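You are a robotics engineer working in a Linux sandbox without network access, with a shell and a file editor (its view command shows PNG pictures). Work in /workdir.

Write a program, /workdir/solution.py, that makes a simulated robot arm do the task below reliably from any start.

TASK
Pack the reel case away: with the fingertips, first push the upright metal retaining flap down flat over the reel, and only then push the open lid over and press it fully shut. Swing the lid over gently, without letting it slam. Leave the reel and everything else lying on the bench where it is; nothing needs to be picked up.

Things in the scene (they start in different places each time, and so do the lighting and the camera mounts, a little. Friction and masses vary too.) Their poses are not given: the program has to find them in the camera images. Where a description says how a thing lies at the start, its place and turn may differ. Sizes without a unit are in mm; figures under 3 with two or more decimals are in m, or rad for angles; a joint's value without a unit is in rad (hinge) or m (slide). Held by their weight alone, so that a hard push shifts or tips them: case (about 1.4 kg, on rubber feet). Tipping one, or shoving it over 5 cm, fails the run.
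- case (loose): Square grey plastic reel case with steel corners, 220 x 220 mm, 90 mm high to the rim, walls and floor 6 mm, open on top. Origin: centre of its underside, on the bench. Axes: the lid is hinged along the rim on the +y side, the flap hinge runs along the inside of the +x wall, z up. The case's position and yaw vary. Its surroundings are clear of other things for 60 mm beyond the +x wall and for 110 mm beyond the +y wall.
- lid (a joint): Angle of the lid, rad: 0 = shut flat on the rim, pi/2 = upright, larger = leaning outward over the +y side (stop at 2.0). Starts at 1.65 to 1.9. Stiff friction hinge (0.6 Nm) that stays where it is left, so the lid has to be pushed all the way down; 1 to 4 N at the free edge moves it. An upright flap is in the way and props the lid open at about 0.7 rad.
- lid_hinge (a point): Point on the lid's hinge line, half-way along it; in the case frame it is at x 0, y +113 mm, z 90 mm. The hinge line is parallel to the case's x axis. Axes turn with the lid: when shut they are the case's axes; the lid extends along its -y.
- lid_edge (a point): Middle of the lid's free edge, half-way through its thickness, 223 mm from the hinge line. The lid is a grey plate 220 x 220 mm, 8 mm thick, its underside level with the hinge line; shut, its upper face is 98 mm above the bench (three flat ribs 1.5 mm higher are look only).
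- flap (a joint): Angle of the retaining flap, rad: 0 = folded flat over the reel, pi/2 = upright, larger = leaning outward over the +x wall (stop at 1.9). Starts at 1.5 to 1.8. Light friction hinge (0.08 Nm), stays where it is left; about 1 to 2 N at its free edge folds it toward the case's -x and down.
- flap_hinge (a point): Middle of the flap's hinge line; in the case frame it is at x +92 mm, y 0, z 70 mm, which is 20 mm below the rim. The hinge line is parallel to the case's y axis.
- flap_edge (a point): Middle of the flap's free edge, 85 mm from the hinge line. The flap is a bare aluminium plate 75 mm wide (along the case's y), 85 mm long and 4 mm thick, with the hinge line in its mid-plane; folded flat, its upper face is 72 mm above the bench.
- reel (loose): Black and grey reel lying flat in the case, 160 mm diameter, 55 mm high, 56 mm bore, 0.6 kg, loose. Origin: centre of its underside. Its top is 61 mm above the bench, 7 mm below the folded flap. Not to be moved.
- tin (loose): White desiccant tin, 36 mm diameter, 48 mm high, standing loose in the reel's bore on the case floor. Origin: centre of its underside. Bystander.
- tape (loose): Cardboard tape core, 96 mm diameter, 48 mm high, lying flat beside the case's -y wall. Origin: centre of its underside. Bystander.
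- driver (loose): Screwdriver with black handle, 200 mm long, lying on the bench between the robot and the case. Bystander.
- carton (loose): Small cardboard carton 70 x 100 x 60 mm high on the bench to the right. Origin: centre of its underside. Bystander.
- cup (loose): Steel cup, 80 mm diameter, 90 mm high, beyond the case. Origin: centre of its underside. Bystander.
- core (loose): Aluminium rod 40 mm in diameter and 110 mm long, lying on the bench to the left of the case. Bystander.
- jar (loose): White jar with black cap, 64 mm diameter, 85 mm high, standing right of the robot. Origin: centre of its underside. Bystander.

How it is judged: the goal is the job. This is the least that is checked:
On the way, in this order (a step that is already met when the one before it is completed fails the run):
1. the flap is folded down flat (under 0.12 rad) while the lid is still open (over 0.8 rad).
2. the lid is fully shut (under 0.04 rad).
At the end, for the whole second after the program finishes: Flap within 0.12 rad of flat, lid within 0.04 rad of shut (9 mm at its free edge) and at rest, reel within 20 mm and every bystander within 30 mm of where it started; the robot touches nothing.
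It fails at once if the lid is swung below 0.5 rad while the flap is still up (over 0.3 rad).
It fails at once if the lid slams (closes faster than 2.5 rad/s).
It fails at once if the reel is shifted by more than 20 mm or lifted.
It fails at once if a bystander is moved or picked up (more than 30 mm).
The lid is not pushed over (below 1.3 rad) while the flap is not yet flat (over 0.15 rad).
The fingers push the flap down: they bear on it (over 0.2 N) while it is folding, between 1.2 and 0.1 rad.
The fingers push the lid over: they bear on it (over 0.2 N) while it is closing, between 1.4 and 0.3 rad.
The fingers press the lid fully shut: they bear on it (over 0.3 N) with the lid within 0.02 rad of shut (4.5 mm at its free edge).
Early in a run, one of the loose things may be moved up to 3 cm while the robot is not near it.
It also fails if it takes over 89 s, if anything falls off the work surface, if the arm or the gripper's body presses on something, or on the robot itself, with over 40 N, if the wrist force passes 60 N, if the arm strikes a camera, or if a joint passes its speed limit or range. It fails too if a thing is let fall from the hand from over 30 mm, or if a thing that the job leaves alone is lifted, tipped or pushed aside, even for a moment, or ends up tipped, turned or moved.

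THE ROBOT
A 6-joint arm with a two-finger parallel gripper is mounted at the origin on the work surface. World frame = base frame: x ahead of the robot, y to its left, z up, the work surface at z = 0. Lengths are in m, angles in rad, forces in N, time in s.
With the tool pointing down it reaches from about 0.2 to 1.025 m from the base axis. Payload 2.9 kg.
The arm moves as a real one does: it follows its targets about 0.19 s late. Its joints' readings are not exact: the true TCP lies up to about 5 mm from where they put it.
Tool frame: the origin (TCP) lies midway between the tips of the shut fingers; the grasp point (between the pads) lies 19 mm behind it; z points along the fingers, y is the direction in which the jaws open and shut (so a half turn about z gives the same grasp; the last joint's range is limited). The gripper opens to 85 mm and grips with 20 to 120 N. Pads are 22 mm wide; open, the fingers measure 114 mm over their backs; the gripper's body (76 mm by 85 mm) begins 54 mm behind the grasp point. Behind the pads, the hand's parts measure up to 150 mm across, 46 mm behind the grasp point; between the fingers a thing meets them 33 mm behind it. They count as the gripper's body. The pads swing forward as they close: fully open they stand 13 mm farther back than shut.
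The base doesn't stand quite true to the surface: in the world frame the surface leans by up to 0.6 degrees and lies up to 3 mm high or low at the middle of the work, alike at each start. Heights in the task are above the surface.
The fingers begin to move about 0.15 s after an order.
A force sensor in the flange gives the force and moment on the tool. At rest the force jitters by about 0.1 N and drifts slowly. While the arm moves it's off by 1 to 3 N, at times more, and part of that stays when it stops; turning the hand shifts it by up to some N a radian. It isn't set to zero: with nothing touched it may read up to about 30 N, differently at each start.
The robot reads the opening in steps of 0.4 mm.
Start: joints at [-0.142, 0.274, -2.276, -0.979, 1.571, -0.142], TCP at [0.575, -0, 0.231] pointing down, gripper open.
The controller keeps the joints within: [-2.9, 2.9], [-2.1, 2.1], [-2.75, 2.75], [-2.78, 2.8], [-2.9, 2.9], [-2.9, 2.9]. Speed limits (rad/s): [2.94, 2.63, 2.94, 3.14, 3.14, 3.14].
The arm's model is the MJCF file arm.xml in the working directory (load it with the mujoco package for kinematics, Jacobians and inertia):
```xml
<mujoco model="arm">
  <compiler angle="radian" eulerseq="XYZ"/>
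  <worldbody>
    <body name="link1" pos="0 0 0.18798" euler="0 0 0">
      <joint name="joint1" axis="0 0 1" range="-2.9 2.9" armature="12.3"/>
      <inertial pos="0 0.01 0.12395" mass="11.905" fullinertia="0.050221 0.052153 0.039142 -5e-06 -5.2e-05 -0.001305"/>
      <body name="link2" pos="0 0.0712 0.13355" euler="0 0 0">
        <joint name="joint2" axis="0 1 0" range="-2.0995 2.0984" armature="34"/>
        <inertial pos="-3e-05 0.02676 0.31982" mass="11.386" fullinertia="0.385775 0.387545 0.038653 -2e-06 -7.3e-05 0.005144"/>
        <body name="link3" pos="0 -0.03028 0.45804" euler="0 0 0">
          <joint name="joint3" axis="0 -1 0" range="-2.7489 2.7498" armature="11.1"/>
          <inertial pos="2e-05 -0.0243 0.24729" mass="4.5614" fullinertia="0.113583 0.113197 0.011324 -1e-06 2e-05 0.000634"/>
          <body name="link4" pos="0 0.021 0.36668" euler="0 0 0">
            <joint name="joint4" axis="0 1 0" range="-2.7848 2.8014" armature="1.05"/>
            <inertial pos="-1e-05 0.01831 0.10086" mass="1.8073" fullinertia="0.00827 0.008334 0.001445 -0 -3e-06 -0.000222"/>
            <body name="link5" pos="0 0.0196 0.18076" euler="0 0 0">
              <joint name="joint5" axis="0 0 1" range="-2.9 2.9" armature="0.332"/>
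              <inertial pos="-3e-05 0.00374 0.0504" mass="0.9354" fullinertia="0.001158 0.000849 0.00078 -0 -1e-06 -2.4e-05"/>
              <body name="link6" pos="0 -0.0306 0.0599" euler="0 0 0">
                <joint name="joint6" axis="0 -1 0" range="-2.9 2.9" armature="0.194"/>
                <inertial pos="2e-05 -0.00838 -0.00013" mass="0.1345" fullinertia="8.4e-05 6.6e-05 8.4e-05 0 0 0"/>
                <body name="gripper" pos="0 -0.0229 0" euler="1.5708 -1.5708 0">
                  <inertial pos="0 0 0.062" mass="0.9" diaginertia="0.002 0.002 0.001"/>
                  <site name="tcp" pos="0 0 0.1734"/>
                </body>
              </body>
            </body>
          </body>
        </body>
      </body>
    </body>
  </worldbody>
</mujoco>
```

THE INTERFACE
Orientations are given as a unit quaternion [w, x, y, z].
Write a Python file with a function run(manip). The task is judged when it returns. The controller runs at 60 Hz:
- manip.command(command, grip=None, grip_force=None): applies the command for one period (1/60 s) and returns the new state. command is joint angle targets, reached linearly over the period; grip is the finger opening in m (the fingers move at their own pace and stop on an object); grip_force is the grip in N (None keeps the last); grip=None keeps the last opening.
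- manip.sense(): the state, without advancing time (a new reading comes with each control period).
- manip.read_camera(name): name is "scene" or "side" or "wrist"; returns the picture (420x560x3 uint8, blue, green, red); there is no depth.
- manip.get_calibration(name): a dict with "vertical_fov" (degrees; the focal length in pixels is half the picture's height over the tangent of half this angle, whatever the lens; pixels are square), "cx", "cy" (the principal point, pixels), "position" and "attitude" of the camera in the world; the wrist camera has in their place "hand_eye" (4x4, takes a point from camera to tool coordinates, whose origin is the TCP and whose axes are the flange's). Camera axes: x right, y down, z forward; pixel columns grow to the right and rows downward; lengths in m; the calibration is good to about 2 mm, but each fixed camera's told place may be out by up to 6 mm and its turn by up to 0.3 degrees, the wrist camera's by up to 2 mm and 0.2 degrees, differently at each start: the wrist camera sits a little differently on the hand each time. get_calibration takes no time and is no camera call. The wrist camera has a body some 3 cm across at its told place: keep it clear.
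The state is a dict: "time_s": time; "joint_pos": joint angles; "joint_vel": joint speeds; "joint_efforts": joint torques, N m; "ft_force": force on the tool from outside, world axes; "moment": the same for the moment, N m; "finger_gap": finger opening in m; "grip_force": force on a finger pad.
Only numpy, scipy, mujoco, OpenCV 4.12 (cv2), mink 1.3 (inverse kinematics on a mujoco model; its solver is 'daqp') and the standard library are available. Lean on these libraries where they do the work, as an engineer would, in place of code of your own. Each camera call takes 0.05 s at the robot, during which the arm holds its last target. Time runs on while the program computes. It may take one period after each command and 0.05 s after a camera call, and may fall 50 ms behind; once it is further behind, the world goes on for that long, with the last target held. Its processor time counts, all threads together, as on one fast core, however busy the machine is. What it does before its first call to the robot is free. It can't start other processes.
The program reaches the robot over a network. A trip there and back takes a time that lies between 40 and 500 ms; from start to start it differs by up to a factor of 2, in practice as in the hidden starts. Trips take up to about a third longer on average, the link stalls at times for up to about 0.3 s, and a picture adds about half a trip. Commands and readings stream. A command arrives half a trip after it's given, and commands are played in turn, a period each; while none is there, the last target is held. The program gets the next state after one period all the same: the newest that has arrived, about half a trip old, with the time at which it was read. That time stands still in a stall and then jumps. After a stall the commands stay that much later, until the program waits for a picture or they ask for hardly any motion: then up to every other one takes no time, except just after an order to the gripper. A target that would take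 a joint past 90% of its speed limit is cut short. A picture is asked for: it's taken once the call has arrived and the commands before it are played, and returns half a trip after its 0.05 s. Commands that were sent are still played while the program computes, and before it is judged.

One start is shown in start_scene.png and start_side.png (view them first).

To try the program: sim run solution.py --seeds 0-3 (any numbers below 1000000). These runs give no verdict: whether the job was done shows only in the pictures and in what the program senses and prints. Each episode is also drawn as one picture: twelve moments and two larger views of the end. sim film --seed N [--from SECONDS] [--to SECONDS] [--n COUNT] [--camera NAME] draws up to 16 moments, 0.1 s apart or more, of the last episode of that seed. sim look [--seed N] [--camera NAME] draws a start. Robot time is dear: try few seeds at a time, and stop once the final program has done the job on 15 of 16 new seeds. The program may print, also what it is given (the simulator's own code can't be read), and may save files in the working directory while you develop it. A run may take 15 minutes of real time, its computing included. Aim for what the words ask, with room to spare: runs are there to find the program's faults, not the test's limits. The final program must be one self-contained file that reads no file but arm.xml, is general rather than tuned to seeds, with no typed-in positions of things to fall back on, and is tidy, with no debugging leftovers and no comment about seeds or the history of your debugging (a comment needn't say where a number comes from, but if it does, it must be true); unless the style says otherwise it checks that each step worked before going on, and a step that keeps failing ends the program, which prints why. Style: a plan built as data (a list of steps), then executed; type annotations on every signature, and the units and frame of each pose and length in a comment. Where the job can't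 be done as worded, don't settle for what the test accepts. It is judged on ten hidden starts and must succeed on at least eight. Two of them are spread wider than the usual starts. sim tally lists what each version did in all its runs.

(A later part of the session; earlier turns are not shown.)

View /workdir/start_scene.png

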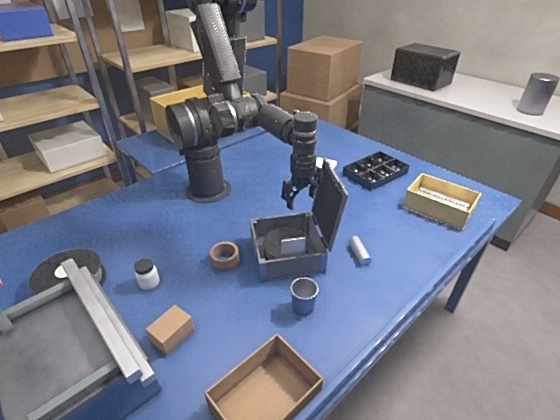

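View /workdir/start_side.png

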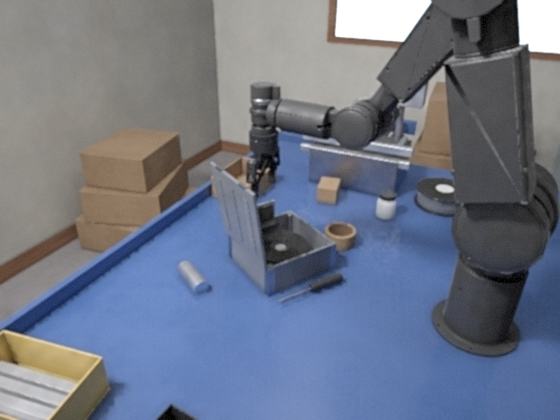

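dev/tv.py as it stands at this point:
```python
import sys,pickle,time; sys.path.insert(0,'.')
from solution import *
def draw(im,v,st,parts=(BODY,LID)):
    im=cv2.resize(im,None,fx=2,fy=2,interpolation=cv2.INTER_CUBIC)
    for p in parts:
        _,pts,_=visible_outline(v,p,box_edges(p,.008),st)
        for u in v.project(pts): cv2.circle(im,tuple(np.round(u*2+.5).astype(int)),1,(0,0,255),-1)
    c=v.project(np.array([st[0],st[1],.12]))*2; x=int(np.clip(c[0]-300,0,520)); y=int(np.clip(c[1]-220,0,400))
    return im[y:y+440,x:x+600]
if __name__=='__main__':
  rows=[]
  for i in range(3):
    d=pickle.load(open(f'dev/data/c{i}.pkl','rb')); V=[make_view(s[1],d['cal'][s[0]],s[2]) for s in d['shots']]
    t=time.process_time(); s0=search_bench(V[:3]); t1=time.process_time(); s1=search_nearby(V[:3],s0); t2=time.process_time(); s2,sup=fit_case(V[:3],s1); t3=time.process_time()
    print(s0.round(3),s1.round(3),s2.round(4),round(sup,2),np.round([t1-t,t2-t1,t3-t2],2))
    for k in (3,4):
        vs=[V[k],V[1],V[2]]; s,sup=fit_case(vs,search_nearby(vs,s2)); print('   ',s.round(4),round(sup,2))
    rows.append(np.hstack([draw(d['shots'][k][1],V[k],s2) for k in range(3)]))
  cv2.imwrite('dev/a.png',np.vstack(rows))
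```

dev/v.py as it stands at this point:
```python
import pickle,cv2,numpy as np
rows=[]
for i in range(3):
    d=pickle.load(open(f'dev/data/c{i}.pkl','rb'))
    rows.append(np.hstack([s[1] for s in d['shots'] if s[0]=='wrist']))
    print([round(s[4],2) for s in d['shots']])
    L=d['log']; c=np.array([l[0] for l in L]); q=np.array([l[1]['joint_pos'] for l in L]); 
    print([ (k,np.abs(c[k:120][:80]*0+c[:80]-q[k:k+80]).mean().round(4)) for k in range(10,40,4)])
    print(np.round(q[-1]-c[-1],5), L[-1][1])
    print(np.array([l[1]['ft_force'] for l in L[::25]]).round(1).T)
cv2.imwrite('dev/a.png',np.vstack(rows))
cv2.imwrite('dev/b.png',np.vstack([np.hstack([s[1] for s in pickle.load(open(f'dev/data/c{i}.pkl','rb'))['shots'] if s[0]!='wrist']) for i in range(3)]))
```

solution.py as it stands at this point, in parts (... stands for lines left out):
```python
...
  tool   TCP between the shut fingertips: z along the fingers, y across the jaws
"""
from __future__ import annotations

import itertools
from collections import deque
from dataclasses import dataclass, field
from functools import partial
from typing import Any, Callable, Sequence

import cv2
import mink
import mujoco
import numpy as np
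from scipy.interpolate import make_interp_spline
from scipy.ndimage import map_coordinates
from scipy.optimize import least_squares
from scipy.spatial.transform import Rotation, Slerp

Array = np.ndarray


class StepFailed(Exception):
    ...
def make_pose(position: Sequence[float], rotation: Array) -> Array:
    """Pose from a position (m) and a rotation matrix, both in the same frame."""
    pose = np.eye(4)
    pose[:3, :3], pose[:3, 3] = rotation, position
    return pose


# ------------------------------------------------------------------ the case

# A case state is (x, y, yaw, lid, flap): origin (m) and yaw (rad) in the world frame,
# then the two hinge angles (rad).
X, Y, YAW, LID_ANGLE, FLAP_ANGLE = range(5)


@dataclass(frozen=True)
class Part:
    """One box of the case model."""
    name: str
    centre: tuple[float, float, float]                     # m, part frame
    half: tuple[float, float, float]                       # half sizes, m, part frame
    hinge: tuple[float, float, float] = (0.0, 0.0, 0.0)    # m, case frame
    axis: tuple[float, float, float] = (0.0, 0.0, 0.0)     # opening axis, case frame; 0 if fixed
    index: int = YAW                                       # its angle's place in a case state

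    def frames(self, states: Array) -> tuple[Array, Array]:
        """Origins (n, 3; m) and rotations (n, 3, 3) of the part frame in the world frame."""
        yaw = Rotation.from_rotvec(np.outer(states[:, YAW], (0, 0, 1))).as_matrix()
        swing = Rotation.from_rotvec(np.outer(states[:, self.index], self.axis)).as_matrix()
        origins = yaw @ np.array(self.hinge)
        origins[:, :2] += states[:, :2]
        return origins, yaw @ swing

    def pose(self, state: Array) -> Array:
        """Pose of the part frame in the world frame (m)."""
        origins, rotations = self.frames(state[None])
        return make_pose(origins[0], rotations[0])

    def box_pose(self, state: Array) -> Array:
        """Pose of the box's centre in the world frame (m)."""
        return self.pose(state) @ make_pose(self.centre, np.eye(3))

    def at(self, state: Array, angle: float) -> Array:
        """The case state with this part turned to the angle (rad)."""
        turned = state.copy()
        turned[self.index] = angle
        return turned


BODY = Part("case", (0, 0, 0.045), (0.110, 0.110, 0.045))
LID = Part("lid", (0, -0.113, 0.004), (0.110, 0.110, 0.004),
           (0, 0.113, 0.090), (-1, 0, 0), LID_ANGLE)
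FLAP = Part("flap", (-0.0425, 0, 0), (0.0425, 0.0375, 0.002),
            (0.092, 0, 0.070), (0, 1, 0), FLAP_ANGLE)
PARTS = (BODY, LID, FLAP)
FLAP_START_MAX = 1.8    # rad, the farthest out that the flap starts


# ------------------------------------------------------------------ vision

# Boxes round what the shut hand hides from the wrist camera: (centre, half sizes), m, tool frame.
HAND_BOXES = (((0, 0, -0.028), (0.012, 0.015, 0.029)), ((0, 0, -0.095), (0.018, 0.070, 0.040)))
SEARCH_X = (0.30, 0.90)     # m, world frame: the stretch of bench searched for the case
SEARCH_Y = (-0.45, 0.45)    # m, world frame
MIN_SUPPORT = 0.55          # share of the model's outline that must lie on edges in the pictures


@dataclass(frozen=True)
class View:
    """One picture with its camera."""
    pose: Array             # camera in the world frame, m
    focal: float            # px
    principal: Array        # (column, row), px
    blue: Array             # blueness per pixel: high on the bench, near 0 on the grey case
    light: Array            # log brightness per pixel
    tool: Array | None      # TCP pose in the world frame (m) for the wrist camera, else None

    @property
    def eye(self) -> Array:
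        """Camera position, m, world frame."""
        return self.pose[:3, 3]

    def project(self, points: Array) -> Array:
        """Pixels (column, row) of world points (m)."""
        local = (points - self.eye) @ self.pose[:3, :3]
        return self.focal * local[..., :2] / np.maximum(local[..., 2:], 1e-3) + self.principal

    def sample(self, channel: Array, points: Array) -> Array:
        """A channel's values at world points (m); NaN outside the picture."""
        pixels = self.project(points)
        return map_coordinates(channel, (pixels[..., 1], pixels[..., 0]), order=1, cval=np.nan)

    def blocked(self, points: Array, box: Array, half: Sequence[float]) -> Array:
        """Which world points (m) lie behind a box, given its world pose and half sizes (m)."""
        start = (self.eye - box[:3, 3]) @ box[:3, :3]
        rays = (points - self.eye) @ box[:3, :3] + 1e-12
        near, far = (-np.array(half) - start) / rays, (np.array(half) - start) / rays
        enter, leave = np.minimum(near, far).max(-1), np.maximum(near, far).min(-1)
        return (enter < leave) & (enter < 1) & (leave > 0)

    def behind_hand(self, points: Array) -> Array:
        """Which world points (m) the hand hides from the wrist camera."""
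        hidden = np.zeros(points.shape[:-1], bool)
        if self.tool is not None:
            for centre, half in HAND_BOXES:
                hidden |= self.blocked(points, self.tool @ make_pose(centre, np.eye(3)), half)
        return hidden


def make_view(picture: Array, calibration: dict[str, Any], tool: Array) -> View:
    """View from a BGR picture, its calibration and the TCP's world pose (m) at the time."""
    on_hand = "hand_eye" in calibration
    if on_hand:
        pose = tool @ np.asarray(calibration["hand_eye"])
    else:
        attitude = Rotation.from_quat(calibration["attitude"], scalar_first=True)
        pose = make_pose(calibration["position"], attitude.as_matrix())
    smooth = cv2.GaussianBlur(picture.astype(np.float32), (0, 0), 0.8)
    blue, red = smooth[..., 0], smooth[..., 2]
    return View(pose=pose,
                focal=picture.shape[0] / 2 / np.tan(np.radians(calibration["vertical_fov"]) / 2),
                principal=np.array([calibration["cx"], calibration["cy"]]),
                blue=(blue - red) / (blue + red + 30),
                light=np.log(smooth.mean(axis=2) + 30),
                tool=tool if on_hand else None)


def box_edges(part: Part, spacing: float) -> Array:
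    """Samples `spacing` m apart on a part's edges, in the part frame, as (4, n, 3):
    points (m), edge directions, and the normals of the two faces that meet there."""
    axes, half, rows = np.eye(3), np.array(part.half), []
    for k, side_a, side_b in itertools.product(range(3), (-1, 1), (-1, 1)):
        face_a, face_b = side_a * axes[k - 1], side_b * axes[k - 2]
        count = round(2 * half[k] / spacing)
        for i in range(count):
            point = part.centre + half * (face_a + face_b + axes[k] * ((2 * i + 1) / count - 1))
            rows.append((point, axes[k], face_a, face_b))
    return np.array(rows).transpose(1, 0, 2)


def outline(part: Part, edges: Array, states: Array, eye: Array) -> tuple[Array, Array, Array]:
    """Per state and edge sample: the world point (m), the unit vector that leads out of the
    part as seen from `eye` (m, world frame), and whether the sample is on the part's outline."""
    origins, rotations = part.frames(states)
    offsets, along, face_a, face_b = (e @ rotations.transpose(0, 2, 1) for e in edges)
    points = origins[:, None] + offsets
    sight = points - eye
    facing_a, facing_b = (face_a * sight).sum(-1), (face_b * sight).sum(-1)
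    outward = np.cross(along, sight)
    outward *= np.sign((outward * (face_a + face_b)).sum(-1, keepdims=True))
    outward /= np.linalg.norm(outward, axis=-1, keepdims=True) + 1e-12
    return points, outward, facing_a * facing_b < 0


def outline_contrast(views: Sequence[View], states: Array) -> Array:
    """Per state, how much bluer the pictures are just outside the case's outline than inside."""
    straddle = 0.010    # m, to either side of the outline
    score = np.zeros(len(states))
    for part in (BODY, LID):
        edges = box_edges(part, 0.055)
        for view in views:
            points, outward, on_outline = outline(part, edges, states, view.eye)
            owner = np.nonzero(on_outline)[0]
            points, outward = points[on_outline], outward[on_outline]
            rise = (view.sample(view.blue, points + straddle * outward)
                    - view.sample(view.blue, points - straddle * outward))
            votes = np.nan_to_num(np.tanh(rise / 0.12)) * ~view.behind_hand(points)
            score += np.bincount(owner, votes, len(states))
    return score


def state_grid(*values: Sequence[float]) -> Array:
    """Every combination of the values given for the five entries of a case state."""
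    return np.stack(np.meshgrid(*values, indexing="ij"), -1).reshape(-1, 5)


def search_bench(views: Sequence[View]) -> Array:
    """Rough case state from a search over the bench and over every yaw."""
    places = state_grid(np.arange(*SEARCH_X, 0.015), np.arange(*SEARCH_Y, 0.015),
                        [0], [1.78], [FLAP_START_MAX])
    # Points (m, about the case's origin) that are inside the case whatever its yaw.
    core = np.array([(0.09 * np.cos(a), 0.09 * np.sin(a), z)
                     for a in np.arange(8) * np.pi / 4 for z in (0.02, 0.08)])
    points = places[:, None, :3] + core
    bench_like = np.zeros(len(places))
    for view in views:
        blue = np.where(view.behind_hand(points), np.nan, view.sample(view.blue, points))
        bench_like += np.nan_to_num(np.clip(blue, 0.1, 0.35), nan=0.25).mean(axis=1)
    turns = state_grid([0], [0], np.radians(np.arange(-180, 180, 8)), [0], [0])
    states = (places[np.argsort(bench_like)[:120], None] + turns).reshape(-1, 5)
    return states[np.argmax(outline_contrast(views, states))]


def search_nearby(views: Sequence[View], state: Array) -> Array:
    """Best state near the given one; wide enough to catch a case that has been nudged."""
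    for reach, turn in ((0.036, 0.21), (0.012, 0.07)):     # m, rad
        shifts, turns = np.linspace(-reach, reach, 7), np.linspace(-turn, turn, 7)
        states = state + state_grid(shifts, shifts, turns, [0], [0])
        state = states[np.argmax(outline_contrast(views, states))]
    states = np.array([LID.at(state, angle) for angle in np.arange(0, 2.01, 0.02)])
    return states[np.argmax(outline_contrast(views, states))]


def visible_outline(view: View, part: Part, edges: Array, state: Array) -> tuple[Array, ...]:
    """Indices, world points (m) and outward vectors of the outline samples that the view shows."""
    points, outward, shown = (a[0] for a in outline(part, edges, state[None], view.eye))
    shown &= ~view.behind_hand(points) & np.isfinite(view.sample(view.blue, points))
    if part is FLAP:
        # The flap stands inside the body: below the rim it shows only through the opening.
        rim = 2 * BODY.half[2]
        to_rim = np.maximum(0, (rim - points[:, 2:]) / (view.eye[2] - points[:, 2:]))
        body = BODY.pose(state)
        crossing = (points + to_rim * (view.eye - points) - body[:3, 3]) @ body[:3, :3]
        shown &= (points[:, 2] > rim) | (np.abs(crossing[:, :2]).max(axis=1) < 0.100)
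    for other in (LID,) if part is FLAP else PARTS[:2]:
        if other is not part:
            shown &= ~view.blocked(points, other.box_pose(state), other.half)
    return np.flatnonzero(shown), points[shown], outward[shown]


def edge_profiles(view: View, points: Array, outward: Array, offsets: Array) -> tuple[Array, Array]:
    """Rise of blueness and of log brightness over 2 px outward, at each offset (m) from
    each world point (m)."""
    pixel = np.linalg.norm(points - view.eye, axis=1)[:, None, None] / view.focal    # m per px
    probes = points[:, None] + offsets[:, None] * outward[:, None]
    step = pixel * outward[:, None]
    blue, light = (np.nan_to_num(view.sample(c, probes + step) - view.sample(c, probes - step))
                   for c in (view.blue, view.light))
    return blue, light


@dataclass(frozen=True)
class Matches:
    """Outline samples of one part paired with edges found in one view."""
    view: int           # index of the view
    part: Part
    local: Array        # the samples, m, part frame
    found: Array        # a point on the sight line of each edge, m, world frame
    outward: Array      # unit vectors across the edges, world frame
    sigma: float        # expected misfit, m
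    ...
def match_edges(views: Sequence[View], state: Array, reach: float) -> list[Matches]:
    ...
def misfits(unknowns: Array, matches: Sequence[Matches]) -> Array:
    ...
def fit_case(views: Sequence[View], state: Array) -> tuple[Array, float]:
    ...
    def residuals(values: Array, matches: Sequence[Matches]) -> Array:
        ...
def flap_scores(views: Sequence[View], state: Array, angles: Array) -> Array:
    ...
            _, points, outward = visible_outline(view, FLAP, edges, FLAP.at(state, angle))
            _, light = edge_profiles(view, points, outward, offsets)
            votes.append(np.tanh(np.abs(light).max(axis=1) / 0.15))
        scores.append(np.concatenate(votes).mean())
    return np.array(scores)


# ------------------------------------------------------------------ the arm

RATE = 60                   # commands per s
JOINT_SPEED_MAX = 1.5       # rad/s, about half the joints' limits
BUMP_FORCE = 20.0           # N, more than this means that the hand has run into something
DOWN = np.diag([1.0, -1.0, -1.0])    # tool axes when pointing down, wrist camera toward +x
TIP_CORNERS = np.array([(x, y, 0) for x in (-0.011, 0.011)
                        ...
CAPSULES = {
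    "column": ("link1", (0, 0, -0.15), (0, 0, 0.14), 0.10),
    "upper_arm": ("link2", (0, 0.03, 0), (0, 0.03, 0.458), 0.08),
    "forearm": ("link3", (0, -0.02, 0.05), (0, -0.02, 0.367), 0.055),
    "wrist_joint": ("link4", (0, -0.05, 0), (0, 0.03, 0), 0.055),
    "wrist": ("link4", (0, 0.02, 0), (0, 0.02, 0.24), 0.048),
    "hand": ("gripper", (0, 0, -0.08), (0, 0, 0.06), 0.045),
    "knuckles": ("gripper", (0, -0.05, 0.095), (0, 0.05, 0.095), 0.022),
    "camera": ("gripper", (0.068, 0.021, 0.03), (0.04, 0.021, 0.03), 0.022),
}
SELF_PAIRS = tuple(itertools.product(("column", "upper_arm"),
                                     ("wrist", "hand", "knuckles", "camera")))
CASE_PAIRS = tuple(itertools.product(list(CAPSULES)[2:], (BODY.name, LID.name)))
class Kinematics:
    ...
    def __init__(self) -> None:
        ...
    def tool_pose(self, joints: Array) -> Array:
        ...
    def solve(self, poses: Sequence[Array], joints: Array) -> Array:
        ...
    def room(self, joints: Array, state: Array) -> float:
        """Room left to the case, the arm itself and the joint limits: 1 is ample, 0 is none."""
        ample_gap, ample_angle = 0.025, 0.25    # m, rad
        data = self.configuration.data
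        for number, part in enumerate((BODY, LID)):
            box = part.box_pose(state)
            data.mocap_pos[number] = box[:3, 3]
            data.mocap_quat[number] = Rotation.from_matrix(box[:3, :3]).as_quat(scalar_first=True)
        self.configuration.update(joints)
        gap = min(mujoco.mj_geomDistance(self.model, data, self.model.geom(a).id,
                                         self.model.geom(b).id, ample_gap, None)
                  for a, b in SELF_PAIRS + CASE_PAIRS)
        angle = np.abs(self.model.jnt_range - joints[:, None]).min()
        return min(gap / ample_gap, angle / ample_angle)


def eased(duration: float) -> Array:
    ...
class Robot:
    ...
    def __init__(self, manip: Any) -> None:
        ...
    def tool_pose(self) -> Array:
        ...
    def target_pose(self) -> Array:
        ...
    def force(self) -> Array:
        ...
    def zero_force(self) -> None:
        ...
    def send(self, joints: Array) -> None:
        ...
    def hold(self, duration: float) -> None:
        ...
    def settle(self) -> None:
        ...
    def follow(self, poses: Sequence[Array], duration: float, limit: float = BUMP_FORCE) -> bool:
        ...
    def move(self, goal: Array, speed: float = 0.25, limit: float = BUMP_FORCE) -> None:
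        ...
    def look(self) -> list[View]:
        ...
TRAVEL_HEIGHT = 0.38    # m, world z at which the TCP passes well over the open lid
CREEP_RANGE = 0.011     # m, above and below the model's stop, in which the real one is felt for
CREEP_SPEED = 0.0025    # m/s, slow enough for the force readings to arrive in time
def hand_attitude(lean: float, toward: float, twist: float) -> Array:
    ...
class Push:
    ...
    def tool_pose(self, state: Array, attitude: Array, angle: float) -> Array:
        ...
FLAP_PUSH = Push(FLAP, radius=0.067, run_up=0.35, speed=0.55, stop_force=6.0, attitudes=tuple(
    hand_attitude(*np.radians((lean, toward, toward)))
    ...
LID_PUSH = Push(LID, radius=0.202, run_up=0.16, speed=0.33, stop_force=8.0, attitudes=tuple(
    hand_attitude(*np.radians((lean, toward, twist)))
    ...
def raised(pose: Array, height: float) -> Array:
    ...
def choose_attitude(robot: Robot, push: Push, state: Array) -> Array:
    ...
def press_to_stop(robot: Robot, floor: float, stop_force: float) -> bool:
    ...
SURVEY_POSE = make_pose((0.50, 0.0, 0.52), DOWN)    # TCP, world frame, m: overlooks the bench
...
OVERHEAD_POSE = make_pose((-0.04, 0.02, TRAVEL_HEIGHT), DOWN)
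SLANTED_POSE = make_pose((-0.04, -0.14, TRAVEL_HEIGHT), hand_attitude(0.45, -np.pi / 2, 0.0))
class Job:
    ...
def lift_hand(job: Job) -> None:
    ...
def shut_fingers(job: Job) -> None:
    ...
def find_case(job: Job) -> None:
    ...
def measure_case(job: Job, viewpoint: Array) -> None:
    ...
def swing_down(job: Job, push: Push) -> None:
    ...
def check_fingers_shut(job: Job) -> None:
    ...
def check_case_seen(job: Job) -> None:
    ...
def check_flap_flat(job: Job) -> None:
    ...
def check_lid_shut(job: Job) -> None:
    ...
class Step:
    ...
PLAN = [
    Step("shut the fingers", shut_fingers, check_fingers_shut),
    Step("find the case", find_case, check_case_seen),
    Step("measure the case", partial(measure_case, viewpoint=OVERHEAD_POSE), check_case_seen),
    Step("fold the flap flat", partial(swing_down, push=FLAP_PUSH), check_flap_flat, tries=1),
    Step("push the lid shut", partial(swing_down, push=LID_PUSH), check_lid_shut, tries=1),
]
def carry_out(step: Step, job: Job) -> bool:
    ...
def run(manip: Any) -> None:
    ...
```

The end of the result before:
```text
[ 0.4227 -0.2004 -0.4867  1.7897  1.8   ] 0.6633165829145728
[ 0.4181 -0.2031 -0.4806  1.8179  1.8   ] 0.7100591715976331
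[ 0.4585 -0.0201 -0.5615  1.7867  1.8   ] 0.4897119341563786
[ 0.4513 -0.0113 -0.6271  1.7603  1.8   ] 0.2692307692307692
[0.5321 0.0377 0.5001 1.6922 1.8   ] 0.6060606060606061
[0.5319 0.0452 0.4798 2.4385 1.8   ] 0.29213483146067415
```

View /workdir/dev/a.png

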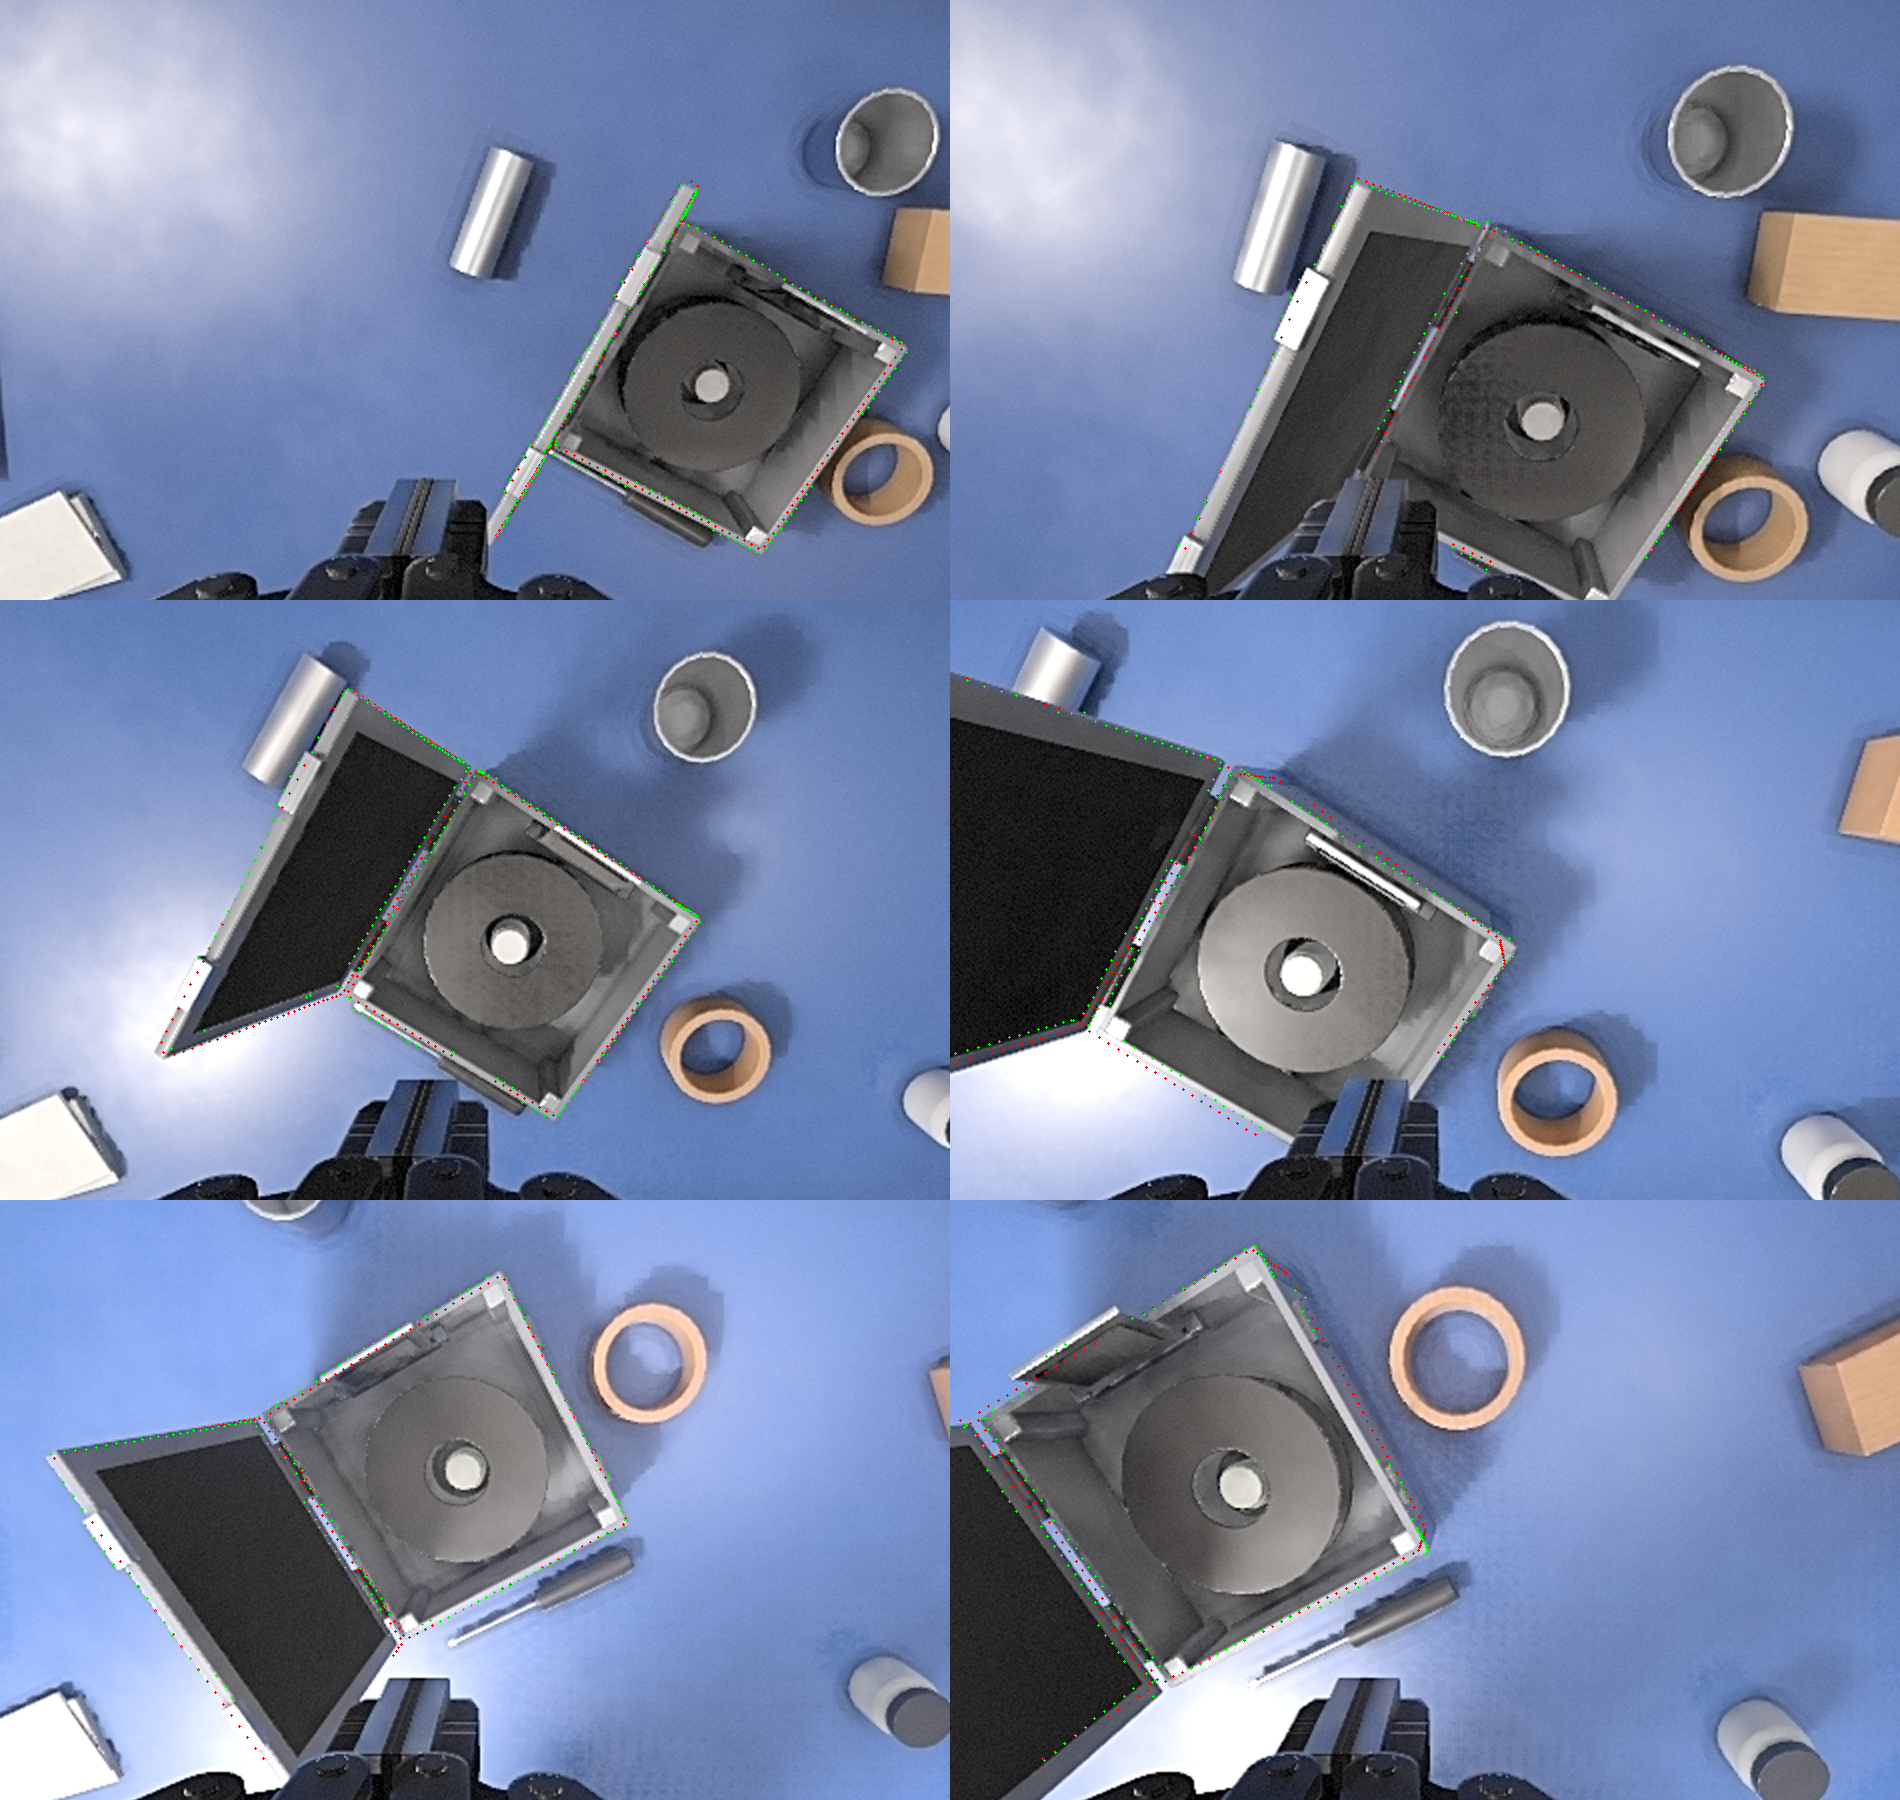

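```bash
cd /workdir; python - <<'E'
s=open('solution.py').read()
a=s.index("# ------------------------------------------------------------------ the case")
b=s.index("# ------------------------------------------------------------------ the arm")
new='''# ------------------------------------------------------------------ the case

# A case state is (x, y, z, yaw, lid, flap): the origin (m) and yaw (rad) in the world frame,
# then the two hinge angles (rad). Several states are the rows of an array.
X, Y, Z, YAW, LID_ANGLE, FLAP_ANGLE = range(6)
LID_START = (1.65, 1.9)     # rad, range in which the lid starts
FLAP_START_MAX = 1.8        # rad, the farthest out that the flap starts


@dataclass(frozen=True)
class Part:
    """One box of the case model."""
    name: str
    centre: tuple[float, float, float]                     # m, part frame
    half: tuple[float, float, float]                       # half sizes, m, part frame
    hinge: tuple[float, float, float] = (0.0, 0.0, 0.0)    # m, case frame
    axis: tuple[float, float, float] = (0.0, 0.0, 0.0)     # opening axis, case frame; 0 if fixed
    index: int = YAW                                       # its angle's place in a case state

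    def poses(self, states: Array) -> Array:
        """Poses (n, 4, 4) of the part frame in the world frame, m."""
        yaw = Rotation.from_rotvec(np.outer(states[:, YAW], (0, 0, 1))).as_matrix()
        swing = Rotation.from_rotvec(np.outer(states[:, self.index], self.axis)).as_matrix()
        poses = np.tile(np.eye(4), (len(states), 1, 1))
        poses[:, :3, :3], poses[:, :3, 3] = yaw @ swing, yaw @ self.hinge + states[:, :3]
        return poses

    def pose(self, state: Array) -> Array:
        """Pose of the part frame in the world frame, m."""
        return self.poses(state[None])[0]

    def at(self, state: Array, angle: float) -> Array:
        """The case state with this part turned to the angle (rad)."""
        turned = state.copy()
        turned[self.index] = angle
        return turned


BODY = Part("case", (0, 0, 0.045), (0.110, 0.110, 0.045))
OPENING = Part("opening", (0, 0, 0.090), (0.104, 0.104, 0.0))    # the inside of the rim
LID = Part("lid", (0, -0.113, 0.004), (0.110, 0.110, 0.004),
           (0, 0.113, 0.090), (-1, 0, 0), LID_ANGLE)
FLAP = Part("flap", (-0.0425, 0, 0), (0.0425, 0.0375, 0.002),
            (0.092, 0, 0.070), (0, 1, 0), FLAP_ANGLE)
# What the shut hand hides from the wrist camera; here the part frame is the tool frame.
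HAND_PARTS = (Part("fingers", (0, 0, -0.028), (0.012, 0.015, 0.029)),
              Part("knuckles", (0, 0, -0.095), (0.018, 0.070, 0.040)))


# ------------------------------------------------------------------ vision

SEARCH_X = (0.30, 0.90)     # m, world frame: the stretch of bench searched for the case
SEARCH_Y = (-0.45, 0.45)    # m, world frame
DIRECTIONS = 12             # edge directions told apart, over half a turn


@dataclass(frozen=True)
class View:
    """One picture with its camera."""
    pose: Array             # camera in the world frame, m
    focal: float            # px
    principal: Array        # (column, row), px
    blue: Array             # blueness per pixel: high on the bench, near 0 on the grey case
    distance: Array         # per edge direction and pixel, px to the nearest such edge
    tool: Array | None      # TCP pose in the world frame (m) for the wrist camera, else None

    @property
    def eye(self) -> Array:
        """Camera position, m, world frame."""
        return self.pose[:3, 3]

    def project(self, points: Array) -> Array:
        """Pixels (column, row) of world points (m)."""
        local = (points - self.eye) @ self.pose[:3, :3]
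        return self.focal * local[..., :2] / np.maximum(local[..., 2:], 1e-3) + self.principal

    def crosses(self, points: Array, part: Part, poses: Array) -> Array:
        """Whether the sight lines to world points (n, k, 3; m) pass through a part's box,
        given the part's world poses (n or 1, 4, 4; m)."""
        start = (self.eye - poses[:, None, :3, 3]) @ poses[:, :3, :3] - part.centre
        rays = (points - self.eye) @ poses[:, :3, :3] + 1e-12
        middle, spread = -start / rays, np.abs((np.array(part.half) + 1e-6) / rays)
        enter, leave = (middle - spread).max(-1), (middle + spread).min(-1)
        return (enter < leave) & (enter < 0.9995) & (leave > 0)

    def shows(self, points: Array) -> Array:
        """Whether world points (n, k, 3; m) are in the picture and not behind the hand."""
        pixels = self.project(points)
        shown = ((pixels > 1) & (pixels < np.array(self.blue.shape[::-1]) - 2)).all(-1)
        if self.tool is not None:
            for part in HAND_PARTS:
                shown &= ~self.crosses(points, part, self.tool[None])
        return shown

    def edge_distance(self, points: Array, along: Array) -> Array:
        """Px from world points (m) to the nearest edge that runs along the given world vectors."""
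        pixels = self.project(points)
        run = self.project(points + 0.001 * along) - pixels
        direction = np.round(np.arctan2(run[:, 1], run[:, 0]) / np.pi * DIRECTIONS) % DIRECTIONS
        return map_coordinates(self.distance, (direction, pixels[:, 1], pixels[:, 0]), order=1)


def edge_distances(light: Array, blue: Array) -> Array:
    """Per direction and pixel, px to the nearest edge in log brightness or in blueness."""
    channels = np.dstack([light, 2.5 * blue, np.zeros_like(blue)]) * 500
    dx, dy = (cv2.Sobel(channels, cv2.CV_32F, *order) for order in ((1, 0), (0, 1)))
    edges = cv2.Canny(dx.astype(np.int16), dy.astype(np.int16), 90, 200, L2gradient=True) > 0
    # Doubled angle of the edge's run, so that opposite gradients count alike.
    doubled = np.arctan2(-2 * (dx * dy).sum(-1), (dy ** 2 - dx ** 2).sum(-1))
    maps = []
    for k in range(DIRECTIONS):
        aligned = np.cos(doubled - 2 * np.pi * k / DIRECTIONS) > np.cos(2.4 * np.pi / DIRECTIONS)
        maps.append(cv2.distanceTransform(np.uint8(~(edges & aligned)), cv2.DIST_L2, 3))
    return np.array(maps)


def make_view(picture: Array, calibration: dict[str, Any], tool: Array) -> View:
    """View from a BGR picture, its calibration and the TCP's world pose (m) at the time."""
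    on_hand = "hand_eye" in calibration
    if on_hand:
        pose = tool @ np.asarray(calibration["hand_eye"])
    else:
        attitude = Rotation.from_quat(calibration["attitude"], scalar_first=True)
        pose = make_pose(calibration["position"], attitude.as_matrix())
    smooth = cv2.GaussianBlur(picture.astype(np.float32), (0, 0), 0.8)
    blue = (smooth[..., 0] - smooth[..., 2]) / (smooth[..., 0] + smooth[..., 2] + 30)
    return View(pose=pose,
                focal=picture.shape[0] / 2 / np.tan(np.radians(calibration["vertical_fov"]) / 2),
                principal=np.array([calibration["cx"], calibration["cy"]]),
                blue=blue,
                distance=edge_distances(np.log(smooth.mean(axis=2) + 30), blue),
                tool=tool if on_hand else None)


@cache
def box_edges(part: Part, spacing: float) -> tuple[Array, Array]:
    """Points (m) about `spacing` m apart on a part's edges, and the edges' directions;
    both in the part frame."""
    axes, half, rows = np.eye(3), np.array(part.half), []
    for k, side_a, side_b in itertools.product(range(3), (-1, 1), (-1, 1)):
        count = round(2 * half[k] / spacing)
        for i in range(count):
            place = side_a * axes[k - 1] + side_b * axes[k - 2] + axes[k] * ((2 * i + 1) / count - 1)
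            rows.append((part.centre + half * place, axes[k]))
    points, along = np.unique(rows, axis=0).transpose(1, 0, 2)
    return points, along


def visible_edges(view: View, part: Part, poses: dict[Part, Array],
                  spacing: float) -> tuple[Array, Array, Array]:
    """The edge samples of a part that a view shows, given the parts' world poses (m) per state:
    the number of each sample's state, its world point (m) and its edge's world direction."""
    points, along = (e @ poses[part][:, :3, :3].transpose(0, 2, 1)
                     for e in box_edges(part, spacing))
    points += poses[part][:, None, :3, 3]
    hidden = view.crosses(points, BODY, poses[BODY])
    if part is FLAP:
        hidden &= ~view.crosses(points, OPENING, poses[BODY])
        hidden |= view.crosses(points, FLAP, poses[FLAP])
    shown = view.shows(points) & ~hidden & ~view.crosses(points, LID, poses[LID])
    return np.nonzero(shown)[0], points[shown], along[shown]


def edge_support(views: Sequence[View], states: Array, parts: Sequence[Part],
                 spacing: float, blur: float) -> Array:
    """Per state, the share of the parts' visible edges that lie on edges in the pictures.
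    `spacing` (m) is between samples. `blur` (px) is the misfit allowed in the wrist picture;
    the fixed cameras, whose calibration is less exact, are allowed at least 2.5 px."""
    poses = {part: part.poses(states) for part in {BODY, LID, *parts}}
    votes, samples = np.zeros(len(states)), np.ones(len(states))
    for view, part in itertools.product(views, parts):
        owner, points, along = visible_edges(view, part, poses, spacing)
        allowed, weight = (max(blur, 2.5), 0.5) if view.tool is None else (blur, 1.0)
        vote = 1 / (1 + (view.edge_distance(points, along) / allowed) ** 2)
        votes += weight * np.bincount(owner, vote, len(states))
        samples += weight * np.bincount(owner, minlength=len(states))
    return votes / samples


def fit_case(views: Sequence[View], guess: Array, lid_range: tuple[float, float],
             ) -> tuple[Array, float]:
    """The best case state near a guess with the lid within a range (rad), and its edge support.
    The search is wide enough to catch a case that has been nudged since the guess."""
    def cost(trials: Array, spacing: float, blur: float) -> Array:
        states = np.column_stack([trials.T, np.full(trials.shape[1], guess[FLAP_ANGLE])])
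        return -edge_support(views, states, (BODY, OPENING, LID), spacing, blur)

    state = guess[:FLAP_ANGLE]
    for shift, turn, spacing, blur in ((0.040, 0.25, 0.044, 4.0), (0.008, 0.05, 0.022, 1.5)):
        bounds = [(state[X] - shift, state[X] + shift), (state[Y] - shift, state[Y] + shift),
                  (-0.008, 0.008), (state[YAW] - turn, state[YAW] + turn), lid_range]
        result = differential_evolution(cost, bounds, args=(spacing, blur), strategy="randtobest1bin",
                                        popsize=10, maxiter=30, tol=0.002, polish=False,
                                        vectorized=True, updating="deferred", seed=0)
        state = result.x
        lid_range = (state[LID_ANGLE] - 0.1, state[LID_ANGLE] + 0.1)
    return np.append(state, guess[FLAP_ANGLE]), -result.fun


def search_bench(views: Sequence[View]) -> Array:
    """Rough case state from a search over the bench and over every yaw."""
    places = np.array(list(itertools.product(np.arange(*SEARCH_X, 0.015),
                                             np.arange(*SEARCH_Y, 0.015), [0.0])))    # m, world
    # Points (m, about the case's origin) that are inside the case whatever its yaw.
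    core = np.array([(0.09 * np.cos(a), 0.09 * np.sin(a), z)
                     for a in np.arange(8) * np.pi / 4 for z in (0.02, 0.08)])
    points = places[:, None] + core
    bench_like = np.zeros(len(places))
    for view in views:
        pixels = view.project(points)
        blue = map_coordinates(view.blue, (pixels[..., 1], pixels[..., 0]), order=0)
        bench_like += np.where(view.shows(points), np.clip(blue, 0.1, 0.35), 0.25).mean(axis=1)
    yaws = np.radians(np.arange(-180, 180, 8))
    states = np.array([(*place, yaw, np.mean(LID_START), FLAP_START_MAX)
                       for place in places[np.argsort(bench_like)[:150]] for yaw in yaws])
    return states[np.argmax(edge_support(views, states, (BODY, LID), 0.073, 5.0))]


def measure_flap(view: View, state: Array) -> tuple[float, float]:
    """The flap's angle (rad) as seen in a view of a case with known state, and its edge support."""
    states = np.array([FLAP.at(state, angle) for angle in np.arange(-0.1, 1.91, 0.02)])
    support = edge_support([view], states, (FLAP,), 0.005, 1.5)
    return states[np.argmax(support), FLAP_ANGLE], support.max()


'''
s=s[:a]+new+s[b:]
s=s.replace("from functools import partial","from functools import cache, partial").replace("import least_squares","import differential_evolution")
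s=s.replace("box = part.box_pose(state)","box = part.pose(state) @ make_pose(part.centre, np.eye(3))")
open('solution.py','w').write(s)
E
cat > dev/tv.py <<'E'
import sys,pickle,time; sys.path.insert(0,'.')
from solution import *
def draw(im,v,st,parts=(BODY,OPENING,LID),edges=False):
    im=im.copy()
    if edges: im[v.distance.min(0)==0]=(0,200,0)
    im=cv2.resize(im,None,fx=2,fy=2,interpolation=cv2.INTER_CUBIC)
    P={p:p.poses(st[None]) for p in (BODY,OPENING,LID,FLAP)}
    for p in parts:
        _,pts,_=visible_edges(v,p,P,.008)
        for u in v.project(pts): cv2.circle(im,tuple(np.round(u*2+.5).astype(int)),1,(0,0,255),-1)
    c=v.project(np.array([st[0],st[1]+.03,.12]))*2; x=int(np.clip(c[0]-300,0,520)); y=int(np.clip(c[1]-220,0,400))
    return im[y:y+440,x:x+600]
if __name__=='__main__':
  rows=[]
  for i in range(3):
    d=pickle.load(open(f'dev/data/c{i}.pkl','rb')); t0=time.process_time(); V=[make_view(s[1],d['cal'][s[0]],s[2]) for s in d['shots']]
    t=time.process_time(); s0=search_bench(V[:3]); t1=time.process_time(); s2,sup=fit_case(V[:3],s0,(1.5,2.0)); t3=time.process_time()
    print(s0.round(3),s2.round(4),round(sup,2),np.round([t-t0,t1-t,t3-t1],2),measure_flap(V[0],s2))
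    for k in (3,4):
        vs=[V[k],V[1],V[2]]; s,sup=fit_case(vs,s2,(0,2)); print('   ',s.round(4),round(sup,2),measure_flap(V[k],s))
    rows.append(np.hstack([draw(d['shots'][k][1],V[k],s2,edges=i==1) for k in range(3)]))
  cv2.imwrite('dev/a.png',np.vstack(rows))
E
python dev/tv.py
```

View /workdir/dev/a.png

```text
[ 0.42  -0.195  0.    -0.489  1.775  1.8  ] [ 0.4221 -0.1988  0.0061 -0.4938  1.7898  1.8   ] 0.78 [0.27 1.67 1.03] (np.float64(1.6800000000000002), np.float64(0.6535326307266951))
    [ 4.2070e-01 -1.9770e-01 -1.4000e-03 -4.7730e-01  1.7903e+00  1.8000e+00] 0.74 (np.float64(1.6800000000000002), np.float64(0.7156604444980621))
    [ 4.2170e-01 -1.9900e-01  1.8000e-03 -4.9550e-01  1.8076e+00  1.8000e+00] 0.76 (np.float64(1.6600000000000001), np.float64(0.8377640095353126))
[ 0.45  -0.015  0.    -0.628  1.775  1.8  ] [ 0.4569 -0.0202 -0.     -0.5733  1.7941  1.8   ] 0.78 [0.28 1.54 1.07] (np.float64(1.7800000000000002), np.float64(0.6893733251094818))
    [ 0.4568 -0.0188  0.0034 -0.5801  1.7785  1.8   ] 0.76 (np.float64(1.7600000000000002), np.float64(0.7867410957086377))
    [ 4.5710e-01 -1.9000e-02 -1.5000e-03 -5.7610e-01  1.7845e+00  1.8000e+00] 0.75 (np.float64(1.7600000000000002), np.float64(0.8262067776918411))
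[0.525 0.03  0.    0.489 1.775 1.8  ] [0.5321 0.0408 0.005  0.5008 1.6654 1.8   ] 0.81 [0.23 1.39 1.04] (np.float64(1.6600000000000001), np.float64(0.6717074643075466))
    [0.5319 0.0387 0.0036 0.5012 1.6992 1.8   ] 0.79 (np.float64(1.6600000000000001), np.float64(0.7007736103236675))
    [0.5325 0.0395 0.004  0.5017 1.6986 1.8   ] 0.82 (np.float64(1.6600000000000001), np.float64(0.7680673183128238))
```

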